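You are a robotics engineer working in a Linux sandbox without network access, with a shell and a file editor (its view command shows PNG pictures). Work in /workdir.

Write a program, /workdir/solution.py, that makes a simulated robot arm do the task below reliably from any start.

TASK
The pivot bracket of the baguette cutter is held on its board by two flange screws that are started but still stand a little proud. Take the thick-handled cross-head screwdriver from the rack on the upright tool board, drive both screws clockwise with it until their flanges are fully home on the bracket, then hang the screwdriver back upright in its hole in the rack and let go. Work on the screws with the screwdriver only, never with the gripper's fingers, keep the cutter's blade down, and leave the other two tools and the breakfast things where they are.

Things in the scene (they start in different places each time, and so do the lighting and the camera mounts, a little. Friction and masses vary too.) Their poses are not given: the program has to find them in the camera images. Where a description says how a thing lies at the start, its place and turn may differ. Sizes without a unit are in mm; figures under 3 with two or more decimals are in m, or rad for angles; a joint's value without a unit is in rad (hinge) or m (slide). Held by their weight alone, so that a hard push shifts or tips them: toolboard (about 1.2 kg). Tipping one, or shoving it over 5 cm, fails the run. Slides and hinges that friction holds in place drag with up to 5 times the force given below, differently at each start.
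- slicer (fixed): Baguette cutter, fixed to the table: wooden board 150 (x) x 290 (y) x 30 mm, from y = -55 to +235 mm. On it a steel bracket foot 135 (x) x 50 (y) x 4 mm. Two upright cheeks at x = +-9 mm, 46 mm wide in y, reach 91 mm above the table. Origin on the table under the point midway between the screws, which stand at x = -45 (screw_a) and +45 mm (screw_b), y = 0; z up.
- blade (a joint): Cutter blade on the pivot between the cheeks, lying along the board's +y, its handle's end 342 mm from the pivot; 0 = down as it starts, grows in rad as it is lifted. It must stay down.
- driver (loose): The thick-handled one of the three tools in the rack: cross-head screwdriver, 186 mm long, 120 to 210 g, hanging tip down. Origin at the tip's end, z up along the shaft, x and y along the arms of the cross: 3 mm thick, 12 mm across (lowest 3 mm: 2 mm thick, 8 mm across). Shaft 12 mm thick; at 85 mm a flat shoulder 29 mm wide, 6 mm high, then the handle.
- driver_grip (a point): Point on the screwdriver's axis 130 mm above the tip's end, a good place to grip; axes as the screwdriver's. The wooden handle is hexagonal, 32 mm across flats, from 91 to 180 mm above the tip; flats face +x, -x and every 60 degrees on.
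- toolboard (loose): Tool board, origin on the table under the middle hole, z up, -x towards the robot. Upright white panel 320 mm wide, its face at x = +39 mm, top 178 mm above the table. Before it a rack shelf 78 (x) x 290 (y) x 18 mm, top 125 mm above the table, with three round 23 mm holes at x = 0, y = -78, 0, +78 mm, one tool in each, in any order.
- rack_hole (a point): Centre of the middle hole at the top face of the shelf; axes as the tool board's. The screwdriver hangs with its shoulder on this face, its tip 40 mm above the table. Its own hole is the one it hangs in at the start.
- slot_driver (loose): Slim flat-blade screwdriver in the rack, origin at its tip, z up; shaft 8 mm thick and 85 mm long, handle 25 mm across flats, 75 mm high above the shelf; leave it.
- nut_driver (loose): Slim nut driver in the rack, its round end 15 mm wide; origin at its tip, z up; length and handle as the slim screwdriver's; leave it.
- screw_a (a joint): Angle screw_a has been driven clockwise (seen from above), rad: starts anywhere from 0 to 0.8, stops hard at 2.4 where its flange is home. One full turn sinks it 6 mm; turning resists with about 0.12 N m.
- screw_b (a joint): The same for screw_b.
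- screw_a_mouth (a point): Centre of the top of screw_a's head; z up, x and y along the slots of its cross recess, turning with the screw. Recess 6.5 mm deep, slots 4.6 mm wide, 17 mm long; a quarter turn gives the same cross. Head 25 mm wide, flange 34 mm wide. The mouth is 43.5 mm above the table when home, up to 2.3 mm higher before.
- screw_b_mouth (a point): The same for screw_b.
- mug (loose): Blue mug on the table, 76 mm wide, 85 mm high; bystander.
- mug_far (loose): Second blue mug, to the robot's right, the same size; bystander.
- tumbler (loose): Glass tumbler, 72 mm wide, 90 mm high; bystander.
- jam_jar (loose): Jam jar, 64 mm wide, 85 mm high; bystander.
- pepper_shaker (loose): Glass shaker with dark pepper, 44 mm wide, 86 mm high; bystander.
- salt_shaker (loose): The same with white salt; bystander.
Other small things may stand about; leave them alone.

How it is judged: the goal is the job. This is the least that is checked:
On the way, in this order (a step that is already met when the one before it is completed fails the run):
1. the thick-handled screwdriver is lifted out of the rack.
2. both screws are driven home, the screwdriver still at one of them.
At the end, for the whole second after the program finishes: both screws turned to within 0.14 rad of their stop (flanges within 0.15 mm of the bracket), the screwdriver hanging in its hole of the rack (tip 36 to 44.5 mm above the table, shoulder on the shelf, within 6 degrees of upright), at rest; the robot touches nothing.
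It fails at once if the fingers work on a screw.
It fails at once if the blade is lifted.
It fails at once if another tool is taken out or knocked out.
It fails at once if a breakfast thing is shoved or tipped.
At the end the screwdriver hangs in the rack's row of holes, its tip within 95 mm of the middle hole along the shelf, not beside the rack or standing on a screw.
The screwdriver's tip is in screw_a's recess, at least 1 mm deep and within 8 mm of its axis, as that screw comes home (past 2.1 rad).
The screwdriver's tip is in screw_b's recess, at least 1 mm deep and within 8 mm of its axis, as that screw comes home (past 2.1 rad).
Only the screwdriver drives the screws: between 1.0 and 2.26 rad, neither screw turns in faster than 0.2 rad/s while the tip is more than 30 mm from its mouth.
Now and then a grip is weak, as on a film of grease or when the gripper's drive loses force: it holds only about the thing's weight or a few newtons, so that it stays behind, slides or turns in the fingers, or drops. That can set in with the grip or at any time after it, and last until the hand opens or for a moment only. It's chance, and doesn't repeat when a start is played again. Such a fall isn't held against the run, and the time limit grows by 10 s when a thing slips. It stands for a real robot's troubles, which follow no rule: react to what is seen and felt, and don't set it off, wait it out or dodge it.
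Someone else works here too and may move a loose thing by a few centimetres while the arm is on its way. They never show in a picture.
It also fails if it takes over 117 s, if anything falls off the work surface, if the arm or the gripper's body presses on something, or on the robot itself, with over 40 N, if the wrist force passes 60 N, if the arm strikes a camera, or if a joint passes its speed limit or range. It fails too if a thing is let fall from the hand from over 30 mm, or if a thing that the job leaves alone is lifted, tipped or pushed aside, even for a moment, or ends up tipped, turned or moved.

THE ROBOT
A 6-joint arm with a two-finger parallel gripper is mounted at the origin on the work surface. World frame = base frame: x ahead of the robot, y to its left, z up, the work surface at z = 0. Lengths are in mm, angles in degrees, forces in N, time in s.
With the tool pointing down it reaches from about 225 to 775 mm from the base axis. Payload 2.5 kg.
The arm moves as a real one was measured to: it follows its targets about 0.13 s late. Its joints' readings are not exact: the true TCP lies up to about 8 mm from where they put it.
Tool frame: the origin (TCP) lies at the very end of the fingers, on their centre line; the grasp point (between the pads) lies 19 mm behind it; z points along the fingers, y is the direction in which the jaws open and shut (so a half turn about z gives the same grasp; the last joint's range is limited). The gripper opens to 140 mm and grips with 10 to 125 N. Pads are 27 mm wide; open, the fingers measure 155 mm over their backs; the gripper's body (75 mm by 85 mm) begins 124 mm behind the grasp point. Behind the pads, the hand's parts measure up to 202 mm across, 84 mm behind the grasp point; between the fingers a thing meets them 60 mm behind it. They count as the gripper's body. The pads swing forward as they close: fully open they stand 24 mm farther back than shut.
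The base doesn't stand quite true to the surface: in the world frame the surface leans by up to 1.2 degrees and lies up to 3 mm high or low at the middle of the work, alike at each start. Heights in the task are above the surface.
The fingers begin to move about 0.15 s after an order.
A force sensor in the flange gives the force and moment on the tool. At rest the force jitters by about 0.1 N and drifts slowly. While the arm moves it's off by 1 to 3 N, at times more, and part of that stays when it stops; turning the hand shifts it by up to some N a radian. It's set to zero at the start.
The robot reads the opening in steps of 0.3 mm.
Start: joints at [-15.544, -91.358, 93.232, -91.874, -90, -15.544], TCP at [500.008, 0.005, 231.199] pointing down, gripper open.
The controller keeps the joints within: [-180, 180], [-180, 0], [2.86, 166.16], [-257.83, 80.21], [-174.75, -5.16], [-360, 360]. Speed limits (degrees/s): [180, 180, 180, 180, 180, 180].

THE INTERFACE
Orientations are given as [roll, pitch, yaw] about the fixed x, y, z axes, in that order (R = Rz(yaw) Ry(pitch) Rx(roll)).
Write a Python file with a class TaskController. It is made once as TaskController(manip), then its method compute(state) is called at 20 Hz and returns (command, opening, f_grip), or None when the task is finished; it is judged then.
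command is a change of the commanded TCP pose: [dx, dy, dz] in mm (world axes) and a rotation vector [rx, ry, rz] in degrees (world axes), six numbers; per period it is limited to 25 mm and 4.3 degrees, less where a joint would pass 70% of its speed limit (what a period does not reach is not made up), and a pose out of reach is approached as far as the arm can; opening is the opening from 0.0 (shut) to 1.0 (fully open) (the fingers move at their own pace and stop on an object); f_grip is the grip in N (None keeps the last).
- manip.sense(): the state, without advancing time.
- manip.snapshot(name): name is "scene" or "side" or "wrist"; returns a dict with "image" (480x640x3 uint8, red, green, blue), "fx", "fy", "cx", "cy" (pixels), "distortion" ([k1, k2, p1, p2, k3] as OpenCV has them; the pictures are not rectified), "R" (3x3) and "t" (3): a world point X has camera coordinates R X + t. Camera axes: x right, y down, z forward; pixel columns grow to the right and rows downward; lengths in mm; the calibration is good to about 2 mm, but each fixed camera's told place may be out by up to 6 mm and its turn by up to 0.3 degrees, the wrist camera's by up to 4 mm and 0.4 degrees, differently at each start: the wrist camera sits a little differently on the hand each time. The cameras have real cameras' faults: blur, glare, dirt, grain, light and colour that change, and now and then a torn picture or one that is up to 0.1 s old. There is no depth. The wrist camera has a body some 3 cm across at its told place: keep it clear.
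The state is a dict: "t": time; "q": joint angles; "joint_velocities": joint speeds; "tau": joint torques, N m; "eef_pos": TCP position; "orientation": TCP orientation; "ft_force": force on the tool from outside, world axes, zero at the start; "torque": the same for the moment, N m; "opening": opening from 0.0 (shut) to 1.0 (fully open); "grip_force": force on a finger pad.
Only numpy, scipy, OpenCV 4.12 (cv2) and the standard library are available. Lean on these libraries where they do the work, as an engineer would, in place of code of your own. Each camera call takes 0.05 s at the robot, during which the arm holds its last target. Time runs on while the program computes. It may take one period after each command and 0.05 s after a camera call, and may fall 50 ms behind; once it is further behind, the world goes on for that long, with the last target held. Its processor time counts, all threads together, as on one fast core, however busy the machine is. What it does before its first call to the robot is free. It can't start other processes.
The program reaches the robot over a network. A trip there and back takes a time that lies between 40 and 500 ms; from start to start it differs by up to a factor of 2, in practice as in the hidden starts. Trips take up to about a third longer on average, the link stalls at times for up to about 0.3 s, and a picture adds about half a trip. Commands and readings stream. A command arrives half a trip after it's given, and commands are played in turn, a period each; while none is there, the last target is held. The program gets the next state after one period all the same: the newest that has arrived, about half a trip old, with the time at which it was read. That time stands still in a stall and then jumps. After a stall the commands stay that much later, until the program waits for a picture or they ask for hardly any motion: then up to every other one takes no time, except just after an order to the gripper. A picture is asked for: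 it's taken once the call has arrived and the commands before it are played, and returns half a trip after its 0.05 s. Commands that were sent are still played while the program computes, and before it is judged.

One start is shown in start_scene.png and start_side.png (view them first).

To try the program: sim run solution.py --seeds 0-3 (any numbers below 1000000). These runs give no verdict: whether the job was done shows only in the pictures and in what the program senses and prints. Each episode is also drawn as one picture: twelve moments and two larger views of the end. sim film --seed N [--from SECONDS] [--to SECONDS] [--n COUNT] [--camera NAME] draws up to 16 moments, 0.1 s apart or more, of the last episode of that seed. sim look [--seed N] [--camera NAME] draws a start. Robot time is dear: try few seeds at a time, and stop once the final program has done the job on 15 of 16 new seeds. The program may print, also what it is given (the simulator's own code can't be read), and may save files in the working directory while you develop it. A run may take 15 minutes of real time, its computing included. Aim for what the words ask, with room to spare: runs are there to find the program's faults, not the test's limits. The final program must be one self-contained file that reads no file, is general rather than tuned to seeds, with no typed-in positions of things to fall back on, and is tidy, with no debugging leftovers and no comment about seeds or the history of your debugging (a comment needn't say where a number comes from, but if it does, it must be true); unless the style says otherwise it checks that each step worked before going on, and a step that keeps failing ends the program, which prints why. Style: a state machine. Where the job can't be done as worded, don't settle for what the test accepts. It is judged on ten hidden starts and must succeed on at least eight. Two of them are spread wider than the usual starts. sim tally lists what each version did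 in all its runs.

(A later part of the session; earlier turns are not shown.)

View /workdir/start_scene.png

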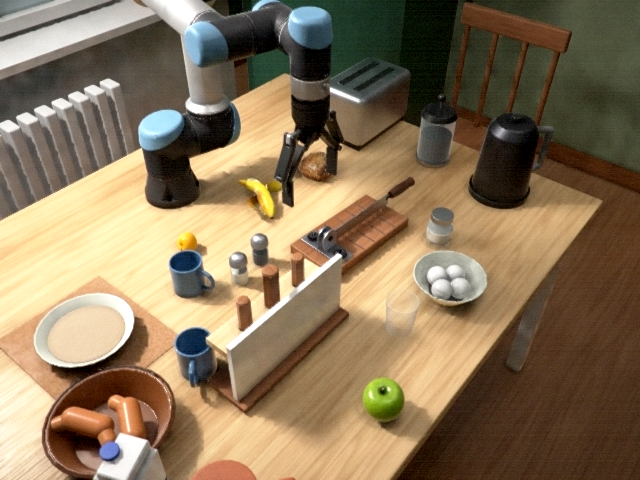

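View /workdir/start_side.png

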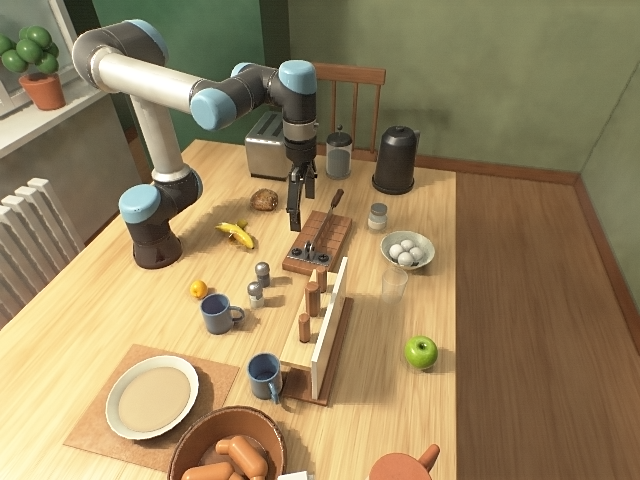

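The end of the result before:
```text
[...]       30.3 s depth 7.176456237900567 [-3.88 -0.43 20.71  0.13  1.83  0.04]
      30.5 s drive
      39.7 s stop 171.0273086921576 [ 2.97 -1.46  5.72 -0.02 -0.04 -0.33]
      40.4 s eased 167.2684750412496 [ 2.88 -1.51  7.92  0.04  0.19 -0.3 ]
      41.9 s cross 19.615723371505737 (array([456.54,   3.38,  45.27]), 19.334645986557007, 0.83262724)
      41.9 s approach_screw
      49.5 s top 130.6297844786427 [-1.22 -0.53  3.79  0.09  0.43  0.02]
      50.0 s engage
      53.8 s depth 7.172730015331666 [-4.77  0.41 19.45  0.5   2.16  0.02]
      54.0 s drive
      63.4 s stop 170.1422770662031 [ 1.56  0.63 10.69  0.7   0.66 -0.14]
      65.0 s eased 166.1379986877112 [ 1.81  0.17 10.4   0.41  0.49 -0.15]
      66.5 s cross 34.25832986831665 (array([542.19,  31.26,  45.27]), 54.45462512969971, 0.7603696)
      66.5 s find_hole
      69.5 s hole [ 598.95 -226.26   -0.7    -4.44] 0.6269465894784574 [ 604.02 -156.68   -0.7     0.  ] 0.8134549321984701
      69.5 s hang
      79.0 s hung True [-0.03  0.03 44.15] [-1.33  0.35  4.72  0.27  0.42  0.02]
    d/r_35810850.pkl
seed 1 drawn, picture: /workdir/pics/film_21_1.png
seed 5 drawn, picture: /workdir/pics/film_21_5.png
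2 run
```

```bash
cd /workdir; cat > tr.py <<'E'
import pickle,sys,numpy as np
np.set_printoptions(precision=2,suppress=True,linewidth=200)
rec,log,keep,notes=pickle.load(open(sys.argv[1],'rb'))
a,b,n=float(sys.argv[2]),float(sys.argv[3]),int(sys.argv[4])
for tag,s,p,y,z in [l for l in log if a<=l[1]['t']<=b][::n]:
  print(tag[:6],'%.2f'%s['t'],p,s['eef_pos']-p,'%.1f %.1f'%(y,s['orientation'][2]),s['ft_force']-z[:3],s['torque']-z[3:],'w%.1f g%.0f'%(s['opening']*140,s['grip_force']),'%.2f'%s['tau'][5])
E
python3 tr.py d/r_83347017.pkl 26.5 36 4;python3 tr.py d/r_83347017.pkl 46.5 57 4; python3 tr.py d/r_35810850.pkl 54 64 4
```

View /workdir/pics/film_21_1.png

```text
engage 26.51 [515.23 109.98 172.49] [ 0.5  -0.02  1.21] 18.1 18.1 [-2.69 -0.16 17.46] [0.01 1.27 0.  ] w29.9 g100 -0.02
engage 26.72 [515.23 109.98 172.88] [ 0.51 -0.01  0.81] 18.1 18.1 [-2.49 -0.17 17.27] [0.01 1.28 0.  ] w29.9 g100 0.00
drive 26.80 [515.23 109.98 174.97] [ 0.51 -0.01 -1.28] 16.1 18.1 [-2.69 -0.42 17.55] [ 0.   1.3 -0. ] w29.9 g100 0.04
drive 27.10 [515.23 109.98 174.84] [ 0.31 -0.05 -0.99] 8.1 18.1 [-1.86 -0.68 11.29] [-0.13  0.94 -0.01] w29.9 g99 -0.06
drive 27.31 [515.23 109.98 174.7 ] [-0.09 -0.16 -0.01] 0.1 16.5 [-0.38 -1.44  0.06] [-0.47  0.11  0.01] w29.9 g98 0.71
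drive 27.52 [515.23 109.98 174.57] [-0.06 -0.38  0.16] -7.9 8.6 [-0.61 -3.27  0.59] [-1.13  0.01  0.03] w29.9 g98 0.09
drive 27.72 [515.23 109.98 174.44] [-0.06 -0.42  0.22] -15.9 1.0 [-1.21 -2.86  0.98] [-1.13  0.16  0.12] w29.9 g98 0.22
drive 27.92 [515.23 109.98 174.3 ] [-0.09 -0.38  0.22] -23.9 -7.0 [-2.12 -3.37  1.08] [-1.03  0.28  0.12] w29.9 g98 0.12
drive 28.12 [515.23 109.98 174.17] [-0.12 -0.35  0.21] -31.9 -15.3 [-1.86 -3.22  1.75] [-0.94  0.36  0.1 ] w29.9 g98 0.15
drive 28.32 [515.23 109.98 174.04] [-0.14 -0.3   0.2 ] -39.9 -23.3 [-2.51 -3.85  1.51] [-0.84  0.44  0.11] w29.9 g98 0.16
drive 28.52 [515.23 109.98 173.9 ] [-0.15 -0.26  0.21] -47.9 -31.0 [-2.9  -3.2   2.16] [-0.72  0.48  0.1 ] w29.9 g98 0.15
drive 28.71 [515.23 109.98 173.77] [-0.16 -0.22  0.21] -55.9 -38.7 [-4.22 -3.09  1.54] [-0.63  0.5   0.08] w29.9 g98 0.09
drive 28.92 [515.23 109.98 173.64] [-0.17 -0.18  0.21] -63.9 -47.0 [-4.66 -2.79  1.67] [-0.52  0.54  0.07] w29.9 g98 0.22
drive 29.12 [515.23 109.98 173.57] [-0.16 -0.14  0.14] -67.9 -55.3 [-4.67 -1.79  1.45] [-0.4   0.51  0.07] w29.9 g98 0.18
drive 29.32 [515.23 109.98 173.55] [-0.15 -0.1   0.04] -69.2 -63.0 [-5.56 -2.35  1.56] [-0.3   0.45  0.05] w29.9 g98 0.15
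drive 29.52 [515.23 109.98 173.5 ] [-0.15 -0.08  0.  ] -72.2 -67.6 [-5.16 -1.51  1.62] [-0.25  0.41  0.05] w29.9 g98 0.05
drive 29.73 [515.23 109.98 173.45] [-0.14 -0.06  0.02] -75.2 -69.8 [-5.44 -1.54  1.49] [-0.22  0.41  0.05] w29.9 g98 0.17
drive 29.91 [515.23 109.98 173.4 ] [-0.14 -0.05  0.01] -78.2 -72.5 [-5.26 -1.57  1.3 ] [-0.19  0.37  0.05] w29.9 g98 0.13
drive 30.12 [515.23 109.98 173.35] [-0.12 -0.04  0.03] -81.2 -75.7 [-5.73 -0.97  2.01] [-0.17  0.39  0.04] w29.9 g98 0.14
drive 30.32 [515.23 109.98 173.3 ] [-0.11 -0.04  0.07] -84.2 -78.7 [-5.92 -0.92  2.07] [-0.14  0.43  0.07] w29.9 g98 0.20
drive 30.52 [515.23 109.98 173.25] [-0.1  -0.02  0.1 ] -87.2 -81.6 [-5.96 -0.9   2.63] [-0.1   0.48  0.09] w29.9 g98 0.13
drive 30.72 [515.23 109.98 173.2 ] [-0.09 -0.01  0.13] -90.2 -84.6 [-6.29 -0.32  3.05] [-0.09  0.47  0.1 ] w29.9 g98 0.27
drive 30.89 [515.23 109.98 173.15] [-0.07 -0.    0.16] -93.2 -87.2 [-6.43 -0.59  3.71] [-0.05  0.49  0.13] w29.9 g98 0.29
drive 31.12 [515.23 109.98 173.1 ] [-0.05  0.01  0.2 ] -96.2 -90.7 [-6.52 -0.54  3.73] [-0.03  0.52  0.15] w29.9 g98 0.28
drive 31.31 [515.23 109.98 173.05] [-0.03  0.03  0.23] -99.2 -93.5 [-6.74 -0.37  4.08] [0.01 0.52 0.16] w29.9 g98 0.26
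drive 31.51 [515.23 109.98 173.  ] [-0.03  0.04  0.26] -102.2 -96.5 [-7.17  0.02  4.87] [0.05 0.61 0.17] w29.9 g98 0.32
drive 31.72 [515.23 109.98 172.95] [0.   0.04 0.28] -105.2 -99.6 [-7.26  0.17  4.8 ] [0.03 0.53 0.19] w29.9 g98 0.35
drive 31.92 [515.23 109.98 172.9 ] [0.03 0.05 0.31] -108.2 -102.6 [-6.72  0.67  4.89] [0.05 0.53 0.2 ] w29.9 g98 0.32
drive 32.12 [515.23 109.98 172.85] [0.05 0.06 0.36] -111.2 -105.7 [-7.01  0.36  5.37] [0.08 0.53 0.31] w29.9 g98 0.39
drive 32.33 [515.23 109.98 172.8 ] [0.05 0.09 0.37] -114.2 -108.7 [-7.6   0.98  5.97] [0.16 0.6  0.4 ] w29.9 g99 0.52
drive 32.51 [515.23 109.98 172.75] [-0.01  0.09  0.14] -117.2 -111.5 [-6.48  0.9   2.66] [0.09 0.16 0.49] w29.9 g98 0.64
drive 32.72 [515.23 109.98 172.7 ] [0.03 0.09 0.18] -120.2 -114.6 [-6.56  1.16  3.32] [0.09 0.11 0.62] w29.9 g98 0.70
drive 32.90 [515.23 109.98 172.65] [0.07 0.1  0.23] -123.2 -117.3 [-5.93  1.62  4.38] [0.13 0.15 0.68] w29.9 g99 0.83
drive 33.12 [515.23 109.98 172.6 ] [0.07 0.1  0.23] -126.2 -120.6 [-6.75  1.39  3.06] [0.07 0.05 0.76] w29.9 g99 0.93
drive 33.32 [515.23 109.98 172.55] [0.09 0.09 0.26] -129.2 -123.6 [-6.36  1.23  4.26] [0.07 0.09 0.78] w29.9 g100 0.92
drive 33.52 [515.23 109.98 172.5 ] [0.12 0.08 0.3 ] -132.2 -126.7 [-6.77  2.    2.37] [-0.12 -0.02  0.15] w29.9 g99 0.29
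drive 33.70 [515.23 109.98 172.45] [ 0.13 -0.26  0.33] -135.2 -129.4 [-6.71  0.21  3.06] [-0.99  0.26 -0.14] w29.9 g99 -0.11
drive 33.92 [515.23 109.98 172.4 ] [ 0.17 -0.72  0.34] -138.2 -132.7 [-6.63 -2.    4.26] [-2.02  0.08 -0.01] w29.9 g100 0.13
drive 34.11 [515.23 109.98 172.35] [ 0.26 -0.83  0.41] -141.2 -135.4 [-6.44 -2.45  5.24] [-2.19  0.05  0.1 ] w29.9 g100 0.23
drive 34.33 [515.23 109.98 172.3 ] [ 0.3  -0.9   0.41] -144.2 -138.6 [-5.69 -3.04  5.16] [-2.34 -0.18  0.17] w29.9 g100 0.20
drive 34.52 [515.23 109.98 172.25] [ 0.38 -0.98  0.46] -147.2 -141.6 [-4.84 -2.88  4.95] [-2.6  -0.38  0.22] w29.9 g100 0.36
drive 34.72 [515.23 109.98 172.2 ] [ 0.43 -1.03  0.51] -150.2 -144.5 [-4.94 -3.26  4.88] [-2.73 -0.44  0.28] w29.9 g100 0.45
drive 34.91 [515.23 109.98 172.15] [ 0.47 -0.8   0.54] -153.2 -147.4 [-4.38 -1.43  5.56] [-1.97 -0.56 -0.16] w29.9 g100 -0.07
drive 35.12 [515.23 109.98 172.1 ] [ 0.35 -0.15  0.57] -156.2 -150.6 [-5.82  3.25  7.31] [-0.06  0.09 -0.33] w29.9 g100 -0.18
drive 35.31 [515.23 109.98 172.09] [0.33 0.03 0.59] -148.0 -153.4 [-5.93  3.41  7.63] [ 0.17  0.17 -0.26] w29.9 g100 -0.16
drive 35.52 [515.23 109.98 172.09] [0.36 0.04 0.58] -148.0 -155.5 [-5.83  3.31  8.37] [ 0.2   0.16 -0.26] w29.9 g100 -2.95
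drive 35.70 [515.23 109.98 172.09] [0.34 0.06 0.58] -148.0 -149.0 [-6.28  3.32  9.07] [ 0.27  0.28 -0.29] w29.9 g100 0.58
drive 35.92 [515.23 109.98 174.43] [ 0.33  0.07 -1.76] -148.0 -148.1 [-6.74  3.65  8.85] [ 0.26  0.3  -0.29] w29.9 g100 -0.12
engage 46.55 [605.   116.39 173.14] [ 0.44 -0.01  1.24] -2.9 -2.9 [-2.27 -0.46 14.52] [-0.02  0.94 -0.  ] w29.9 g101 -0.03
engage 46.77 [605.   116.39 175.7 ] [ 0.45 -0.01 -1.31] -2.9 -2.9 [-2.37 -0.37 14.31] [-0.02  0.92 -0.  ] w29.9 g101 0.01
drive 46.98 [605.   116.39 175.56] [ 0.21  0.   -0.92] -10.9 -2.9 [-1.53 -0.31  6.43] [-0.01  0.55 -0.  ] w29.9 g100 -0.04
drive 47.17 [605.   116.39 175.43] [-0.05  0.01  0.01] -18.9 -5.2 [-0.46  0.02 -0.54] [ 0.   -0.    0.01] w29.9 g100 0.54
drive 47.36 [605.   116.39 175.3 ] [-0.14 -0.11  0.08] -26.9 -12.0 [-1.32 -1.32  0.38] [-0.38  0.23 -0.01] w29.9 g99 0.08
drive 47.58 [605.   116.39 175.16] [-0.14 -0.11  0.12] -34.9 -20.6 [-1.53 -1.65  0.51] [-0.31  0.34  0.11] w29.9 g99 0.18
drive 47.76 [605.   116.39 175.03] [-0.15 -0.08  0.13] -42.9 -27.9 [-2.27 -0.79  1.19] [-0.24  0.37  0.11] w29.9 g99 0.18
drive 47.92 [605.   116.39 174.9 ] [-0.16 -0.05  0.16] -50.9 -34.6 [-2.41 -1.    0.79] [-0.17  0.38  0.11] w29.9 g99 0.15
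drive 48.15 [605.   116.39 174.76] [-0.16 -0.01  0.14] -58.9 -43.6 [-2.89 -1.1   0.91] [-0.07  0.38  0.09] w29.9 g99 0.22
drive 48.38 [605.   116.39 174.63] [-0.16  0.02  0.12] -66.9 -52.6 [-3.74 -0.56  0.49] [0.02 0.36 0.09] w29.9 g99 0.17
drive 48.55 [605.   116.39 174.5 ] [-0.16  0.06  0.13] -74.9 -59.6 [-3.9  -0.67  0.37] [0.1  0.32 0.08] w29.9 g99 0.27
drive 48.77 [605.   116.39 174.36] [-0.14  0.08  0.12] -82.9 -68.6 [-3.7   0.27  0.27] [0.17 0.29 0.07] w29.9 g99 0.22
drive 48.98 [605.   116.39 174.26] [-0.13  0.11  0.09] -88.9 -76.6 [-4.51  0.54  0.61] [0.23 0.23 0.05] w29.9 g99 0.17
drive 49.17 [605.   116.39 174.24] [-0.12  0.14 -0.02] -90.4 -84.6 [-5.05  0.73  0.17] [0.29 0.22 0.05] w29.9 g99 0.08
drive 49.31 [605.   116.39 174.19] [-0.12  0.15 -0.03] -93.4 -88.1 [-4.55  1.01  0.12] [0.3  0.2  0.04] w29.9 g99 -0.44
drive 49.57 [605.   116.39 174.14] [-0.11  0.15 -0.02] -96.4 -90.7 [-4.75  1.42  0.59] [0.32 0.18 0.05] w29.9 g99 0.15
drive 49.77 [605.   116.39 174.09] [-0.11  0.15 -0.01] -99.4 -93.2 [-4.62  0.97  0.52] [0.33 0.16 0.05] w29.9 g99 0.20
drive 49.96 [605.   116.39 174.04] [-0.1   0.16 -0.  ] -102.4 -95.9 [-5.64  1.81  0.52] [0.35 0.15 0.04] w29.9 g99 0.11
drive 50.17 [605.   116.39 173.99] [-0.1   0.17 -0.  ] -105.4 -99.0 [-5.08  1.87  0.55] [0.36 0.13 0.03] w29.9 g99 0.19
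drive 50.36 [605.   116.39 173.94] [-0.09  0.17 -0.  ] -108.4 -101.9 [-5.3   1.74  0.64] [0.37 0.1  0.04] w29.9 g99 0.12
drive 50.55 [605.   116.39 173.89] [-0.08  0.18  0.  ] -111.4 -104.8 [-4.91  1.75  0.92] [0.4  0.08 0.03] w29.9 g99 0.18
drive 50.77 [605.   116.39 173.84] [-0.08  0.18 -0.01] -114.4 -108.0 [-5.09  2.08  0.18] [0.41 0.04 0.04] w29.9 g99 0.15
drive 50.98 [605.   116.39 173.79] [-0.07  0.18 -0.  ] -117.4 -111.2 [-5.3   2.9   0.63] [0.42 0.03 0.03] w29.9 g99 0.13
drive 51.17 [605.   116.39 173.74] [-0.07  0.19 -0.  ] -120.4 -114.2 [-5.48  2.94  0.15] [0.44 0.01 0.03] w29.9 g99 0.15
drive 51.38 [605.   116.39 173.69] [-0.06  0.19 -0.  ] -123.4 -117.2 [-5.2   3.22  0.07] [ 0.44 -0.01  0.02] w29.9 g99 0.13
drive 51.58 [605.   116.39 173.64] [-0.05  0.2  -0.  ] -126.4 -120.2 [-5.25  2.96  0.36] [ 0.45 -0.04  0.03] w29.9 g99 0.14
drive 51.77 [605.   116.39 173.59] [-0.05  0.2   0.01] -129.4 -123.2 [-4.65  4.13  0.38] [ 0.45 -0.04  0.03] w29.9 g99 0.16
drive 51.93 [605.   116.39 173.54] [-0.04  0.21  0.03] -132.4 -125.5 [-5.41  3.69  0.3 ] [ 0.49 -0.05  0.04] w29.9 g99 0.18
drive 52.17 [605.   116.39 173.49] [-0.02  0.22  0.07] -135.4 -129.1 [-5.49  3.84  1.  ] [ 0.51 -0.03  0.07] w29.9 g99 0.16
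drive 52.37 [605.   116.39 173.44] [-0.01  0.22  0.1 ] -138.4 -132.0 [-4.81  4.25  1.33] [ 0.51 -0.03  0.08] w29.9 g99 0.21
drive 52.57 [605.   116.39 173.39] [0.01 0.23 0.13] -141.4 -135.0 [-5.1   3.93  1.86] [ 0.52 -0.02  0.11] w29.9 g99 0.27
drive 52.62 [605.   116.39 173.36] [0.01 0.23 0.16] -143.3 -135.8 [-5.14  3.89  1.67] [ 0.53 -0.01  0.12] w29.9 g99 0.21
drive 52.98 [605.   116.39 173.31] [0.04 0.26 0.19] -146.3 -140.5 [-5.19  4.83  2.38] [ 0.59 -0.01  0.14] w29.9 g99 0.46
drive 53.16 [605.   116.39 173.26] [0.06 0.27 0.23] -149.3 -142.6 [-5.24  5.12  2.68] [ 0.61 -0.01  0.15] w29.9 g100 0.36
drive 53.36 [605.   116.39 173.21] [0.07 0.27 0.26] -152.3 -145.4 [-5.26  4.7   2.61] [ 0.62 -0.01  0.18] w29.9 g100 0.31
drive 53.58 [605.   116.39 173.16] [0.11 0.25 0.29] -155.3 -148.6 [-5.11  5.03  2.76] [ 0.56 -0.07  0.2 ] w29.9 g100 0.32
drive 53.75 [605.   116.39 173.11] [0.13 0.24 0.33] -158.3 -151.3 [-5.05  5.23  3.15] [ 0.57 -0.11  0.22] w29.9 g100 0.38
drive 53.95 [605.   116.39 173.06] [0.15 0.25 0.35] -160.8 -154.3 [-4.58  5.2   3.29] [ 0.58 -0.08  0.32] w29.9 g100 0.47
drive 54.17 [605.   116.39 173.01] [0.12 0.25 0.29] -163.8 -157.6 [-4.58  5.51  2.2 ] [ 0.53 -0.21  0.41] w29.9 g100 0.44
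drive 54.33 [605.   116.39 172.96] [0.13 0.25 0.29] -166.8 -159.5 [-4.33  5.58  2.37] [ 0.51 -0.21  0.48] w29.9 g100 0.63
drive 54.58 [605.   116.39 172.91] [0.07 0.25 0.11] -169.8 -163.1 [-3.87  5.03  0.08] [ 0.5  -0.41  0.62] w29.9 g99 0.69
drive 54.77 [605.   116.39 172.86] [0.13 0.25 0.24] -172.8 -166.0 [-3.65  5.74  1.48] [ 0.5  -0.31  0.71] w29.9 g100 0.81
drive 54.97 [605.   116.39 172.81] [0.16 0.27 0.29] -175.8 -169.0 [-4.01  6.03  1.92] [ 0.47 -0.28  0.75] w29.9 g100 0.87
drive 55.17 [605.   116.39 172.76] [0.16 0.25 0.25] -178.8 -172.1 [-3.54  6.01  2.27] [ 0.46 -0.42  0.81] w29.9 g100 0.88
drive 55.37 [605.   116.39 172.75] [0.25 0.26 0.42] -169.6 -175.0 [-3.73  6.22  4.16] [ 0.47 -0.26  0.83] w29.9 g100 1.00
drive 55.54 [605.   116.39 172.75] [ 0.27 -0.31  0.22] -169.6 -177.7 [-2.54  3.09  1.9 ] [-0.99 -0.73 -0.06] w29.9 g100 -0.03
drive 55.77 [605.   116.39 172.75] [ 0.41 -0.91  0.29] -169.6 -171.9 [-2.62  0.11  1.56] [-2.27 -0.77 -0.14] w29.9 g100 1.39
drive 55.96 [605.   116.39 172.75] [ 0.4  -1.05  0.22] -169.6 -169.8 [-2.64  0.07  1.13] [-2.43 -0.88 -0.21] w29.9 g100 -0.02
drive 56.16 [605.   116.39 172.75] [ 0.41 -1.08  0.2 ] -169.6 -169.6 [-2.72  0.08  0.87] [-2.47 -0.93 -0.19] w29.9 g100 -0.07
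drive 56.37 [605.   116.39 172.75] [ 0.43 -1.08  0.22] -169.6 -169.6 [-2.52 -0.03  0.84] [-2.46 -0.96 -0.19] w29.9 g100 -0.10
drive 56.58 [605.   116.39 172.75] [ 0.43 -1.08  0.21] -169.6 -169.6 [-2.14 -0.09  0.93] [-2.45 -0.98 -0.19] w29.9 g100 -0.16
drive 56.75 [605.   116.39 172.75] [ 0.44 -1.08  0.24] -169.6 -169.6 [-2.45 -0.15  2.25] [-2.46 -0.88 -0.18] w29.9 g100 -0.08
drive 56.97 [605.   116.39 175.1 ] [ 0.42 -1.08 -2.14] -169.6 -169.6 [-2.29 -0.04  1.13] [-2.45 -0.98 -0.19] w29.9 g100 -0.14
engage 54.00 [542.43  31.12 170.1 ] [ 0.26  0.05 -1.37] 64.3 64.3 [-4.85  0.41 19.35] [0.5  2.17 0.02] w30.1 g101 0.03
drive 54.00 [542.43  31.12 169.97] [ 0.26  0.05 -1.24] 56.3 64.3 [-4.85  0.41 19.35] [0.5  2.17 0.02] w30.1 g101 0.03
drive 54.38 [542.43  31.12 169.83] [ 0.21  0.03 -0.99] 48.3 64.3 [-3.92  0.09 15.51] [0.36 1.68 0.02] w30.1 g101 -0.05
drive 54.61 [542.43  31.12 169.76] [-0.07  0.01 -0.23] 44.1 64.1 [-0.17 -0.78  0.34] [-0.04  0.05  0.03] w30.1 g99 1.27
drive 54.73 [542.43  31.12 169.72] [ 0.01 -0.05  0.16] 41.1 61.1 [ 0.09 -1.13 -0.23] [-0.23 -0.28  0.02] w30.1 g99 0.36
drive 55.00 [542.43  31.12 169.61] [ 0.19 -0.15  0.3 ] 34.8 50.5 [ 1.74 -1.05  1.31] [-0.39 -0.65  0.12] w30.1 g99 0.14
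drive 55.20 [542.43  31.12 169.48] [ 0.15 -0.14  0.33] 26.8 44.4 [ 1.29 -0.5   0.69] [-0.39 -0.54  0.13] w30.1 g99 -0.16
drive 55.39 [542.43  31.12 169.36] [ 0.13 -0.14  0.38] 19.5 39.5 [ 1.02 -0.62  0.55] [-0.37 -0.44  0.13] w30.1 g99 -0.49
drive 55.55 [542.43  31.12 169.28] [ 0.11 -0.14  0.37] 14.8 34.8 [ 0.91 -0.68  1.16] [-0.35 -0.38  0.13] w30.1 g99 0.38
drive 55.73 [542.43  31.12 169.16] [ 0.08 -0.12  0.37] 7.7 27.7 [0.65 0.13 1.02] [-0.29 -0.3   0.11] w30.1 g99 0.16
drive 55.93 [542.43  31.12 169.04] [ 0.06 -0.11  0.36] 0.4 20.4 [0.5  0.49 1.86] [-0.23 -0.22  0.11] w30.1 g99 -0.39
drive 56.21 [542.43  31.12 168.91] [ 0.04 -0.08  0.36] -7.4 12.6 [0.49 0.79 2.  ] [-0.17 -0.15  0.1 ] w30.1 g99 0.34
drive 56.38 [542.43  31.12 168.81] [ 0.02 -0.07  0.36] -13.1 6.8 [0.81 0.42 2.01] [-0.11 -0.1   0.08] w30.1 g99 0.26
drive 56.58 [542.43  31.12 168.69] [ 0.01 -0.05  0.36] -20.3 -0.3 [1.22 0.16 2.35] [-0.09 -0.06  0.08] w30.1 g99 0.33
drive 56.82 [542.43  31.12 168.66] [-0.01 -0.03  0.24] -22.2 -9.0 [1.48 0.8  1.94] [ 0.   -0.05  0.05] w30.1 g99 -0.11
drive 57.00 [542.43  31.12 168.66] [-0.01  0.    0.14] -22.4 -14.9 [1.65 1.56 2.4 ] [ 0.08 -0.01  0.05] w30.1 g99 0.11
drive 57.21 [542.43  31.12 168.61] [-0.    0.01  0.11] -25.4 -21.3 [1.66 1.37 2.45] [0.1  0.03 0.05] w30.1 g99 -0.53
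drive 57.40 [542.43  31.12 168.56] [-0.01  0.02  0.15] -28.4 -22.3 [1.37 1.12 2.64] [0.1  0.05 0.06] w30.1 g99 0.57
drive 57.58 [542.43  31.12 168.51] [-0.    0.01  0.19] -31.4 -24.1 [1.2  1.09 2.76] [0.11 0.09 0.07] w30.1 g99 0.33
drive 57.81 [542.43  31.12 168.46] [0.01 0.02 0.2 ] -34.1 -27.3 [1.35 1.07 3.25] [0.1  0.1  0.09] w30.1 g99 0.17
drive 58.01 [542.43  31.12 168.41] [0.02 0.02 0.24] -37.1 -30.2 [1.58 1.17 3.56] [0.13 0.15 0.12] w30.1 g99 0.31
drive 58.17 [542.43  31.12 168.37] [0.02 0.03 0.28] -39.7 -32.2 [1.69 1.3  4.23] [0.16 0.15 0.11] w30.1 g99 0.26
drive 58.37 [542.43  31.12 168.32] [0.03 0.03 0.3 ] -42.5 -35.0 [1.61 1.52 4.13] [0.16 0.22 0.12] w30.1 g99 0.23
drive 58.58 [542.43  31.12 168.27] [0.02 0.02 0.33] -45.5 -38.1 [1.39 1.29 4.74] [0.13 0.32 0.16] w30.1 g99 0.22
drive 58.80 [542.43  31.12 168.22] [0.04 0.03 0.36] -48.4 -41.0 [1.32 1.17 5.31] [0.17 0.29 0.17] w30.1 g99 0.38
drive 59.00 [542.43  31.12 168.17] [0.05 0.03 0.39] -51.4 -43.9 [1.66 0.72 5.9 ] [0.17 0.3  0.17] w30.1 g99 0.28
drive 59.13 [542.43  31.12 168.14] [0.06 0.04 0.41] -53.3 -45.8 [1.45 1.16 6.24] [0.2  0.37 0.2 ] w30.1 g100 0.28
drive 59.41 [542.43  31.12 168.09] [0.07 0.03 0.44] -56.3 -49.9 [1.31 0.89 6.8 ] [0.19 0.46 0.23] w30.1 g100 0.45
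drive 59.59 [542.43  31.12 168.04] [0.07 0.06 0.48] -59.3 -52.4 [1.14 1.45 7.41] [0.29 0.52 0.32] w30.1 g100 0.06
drive 59.79 [542.43  31.12 168.  ] [0.02 0.08 0.45] -62.0 -54.5 [1.47 2.17 2.46] [0.35 0.28 0.33] w30.1 g99 0.57
drive 59.99 [542.43  31.12 167.95] [-0.09  0.17  0.07] -64.9 -57.4 [2.4  1.81 1.84] [ 0.39 -0.09  0.5 ] w30.1 g99 0.66
drive 60.15 [542.43  31.12 167.91] [-0.04  0.16  0.14] -67.3 -59.8 [2.58 0.78 2.64] [0.32 0.05 0.58] w30.1 g99 0.63
drive 60.40 [542.43  31.12 167.86] [-0.04  0.16  0.19] -70.3 -63.2 [2.11 0.96 3.28] [0.33 0.19 0.73] w30.1 g99 0.87
drive 60.61 [542.43  31.12 167.81] [-0.02  0.18  0.2 ] -73.0 -65.9 [2.33 1.57 3.18] [0.34 0.09 0.72] w30.1 g99 0.95
drive 60.71 [542.43  31.12 167.79] [-0.01  0.18  0.23] -74.7 -67.2 [2.68 1.24 3.6 ] [0.32 0.1  0.72] w30.1 g99 0.96
drive 61.01 [542.43  31.12 167.74] [0.   0.2  0.27] -77.7 -71.4 [1.6  1.12 5.  ] [0.39 0.2  0.8 ] w30.1 g100 1.06
drive 61.18 [542.43  31.12 167.69] [0.04 0.12 0.32] -80.7 -73.9 [2.64 1.46 5.38] [ 0.4   0.19 -0.16] w30.1 g99 -0.16
drive 61.36 [542.43  31.12 167.64] [0.04 0.12 0.35] -83.6 -76.1 [2.25 0.94 5.58] [ 0.41  0.26 -0.13] w30.1 g99 0.16
drive 61.57 [542.43  31.12 167.6 ] [0.05 0.13 0.34] -86.1 -79.2 [2.69 1.33 5.43] [ 0.46  0.21 -0.35] w30.1 g99 -0.14
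drive 61.75 [542.43  31.12 167.55] [0.05 0.12 0.4 ] -89.1 -82.0 [1.7  1.12 5.98] [ 0.46  0.4  -0.3 ] w30.1 g100 -0.13
drive 62.01 [542.43  31.12 167.5 ] [0.05 0.13 0.43] -92.1 -85.3 [2.08 0.83 6.83] [ 0.46  0.44 -0.22] w30.1 g100 -0.08
drive 62.21 [542.43  31.12 167.45] [0.07 0.14 0.47] -95.1 -88.2 [1.57 1.41 6.9 ] [ 0.52  0.43 -0.15] w30.1 g100 -0.03
drive 62.40 [542.43  31.12 167.4 ] [0.15 0.13 0.51] -98.1 -90.9 [2.67 0.92 7.03] [ 0.46  0.18 -0.16] w30.1 g100 0.12
drive 62.61 [542.43  31.12 167.35] [0.22 0.09 0.55] -101.0 -94.0 [2.35 0.53 7.44] [ 0.34  0.02 -0.15] w30.1 g100 0.04
drive 62.79 [542.43  31.12 167.3 ] [0.28 0.03 0.6 ] -104.0 -96.7 [3.82 0.24 7.26] [ 0.2  -0.14 -0.17] w30.1 g100 0.00
drive 63.01 [542.43  31.12 167.25] [0.26 0.04 0.63] -107.0 -99.9 [3.23 0.17 8.24] [ 0.28  0.15 -0.16] w30.1 g100 0.05
drive 63.22 [542.43  31.12 167.2 ] [0.21 0.12 0.66] -110.0 -103.0 [2.23 0.87 9.18] [ 0.49  0.44 -0.15] w30.1 g100 0.05
drive 63.41 [542.43  31.12 167.16] [0.18 0.19 0.68] -108.2 -105.9 [ 1.56  0.63 10.69] [ 0.7   0.66 -0.14] w30.1 g100 -0.01
drive 63.58 [542.43  31.12 167.16] [0.16 0.24 0.67] -101.9 -108.5 [ 1.51  0.71 10.73] [ 0.77  0.79 -0.09] w30.1 g100 0.01
drive 63.80 [542.43  31.12 167.16] [0.16 0.27 0.66] -101.9 -111.0 [ 1.23  1.09 11.17] [ 0.82  0.9  -0.05] w30.1 g100 -2.82
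drive 63.99 [542.43  31.12 167.16] [0.23 0.14 0.67] -101.9 -103.5 [ 2.22  0.56 10.61] [ 0.49  0.53 -0.14] w30.1 g100 1.16
```

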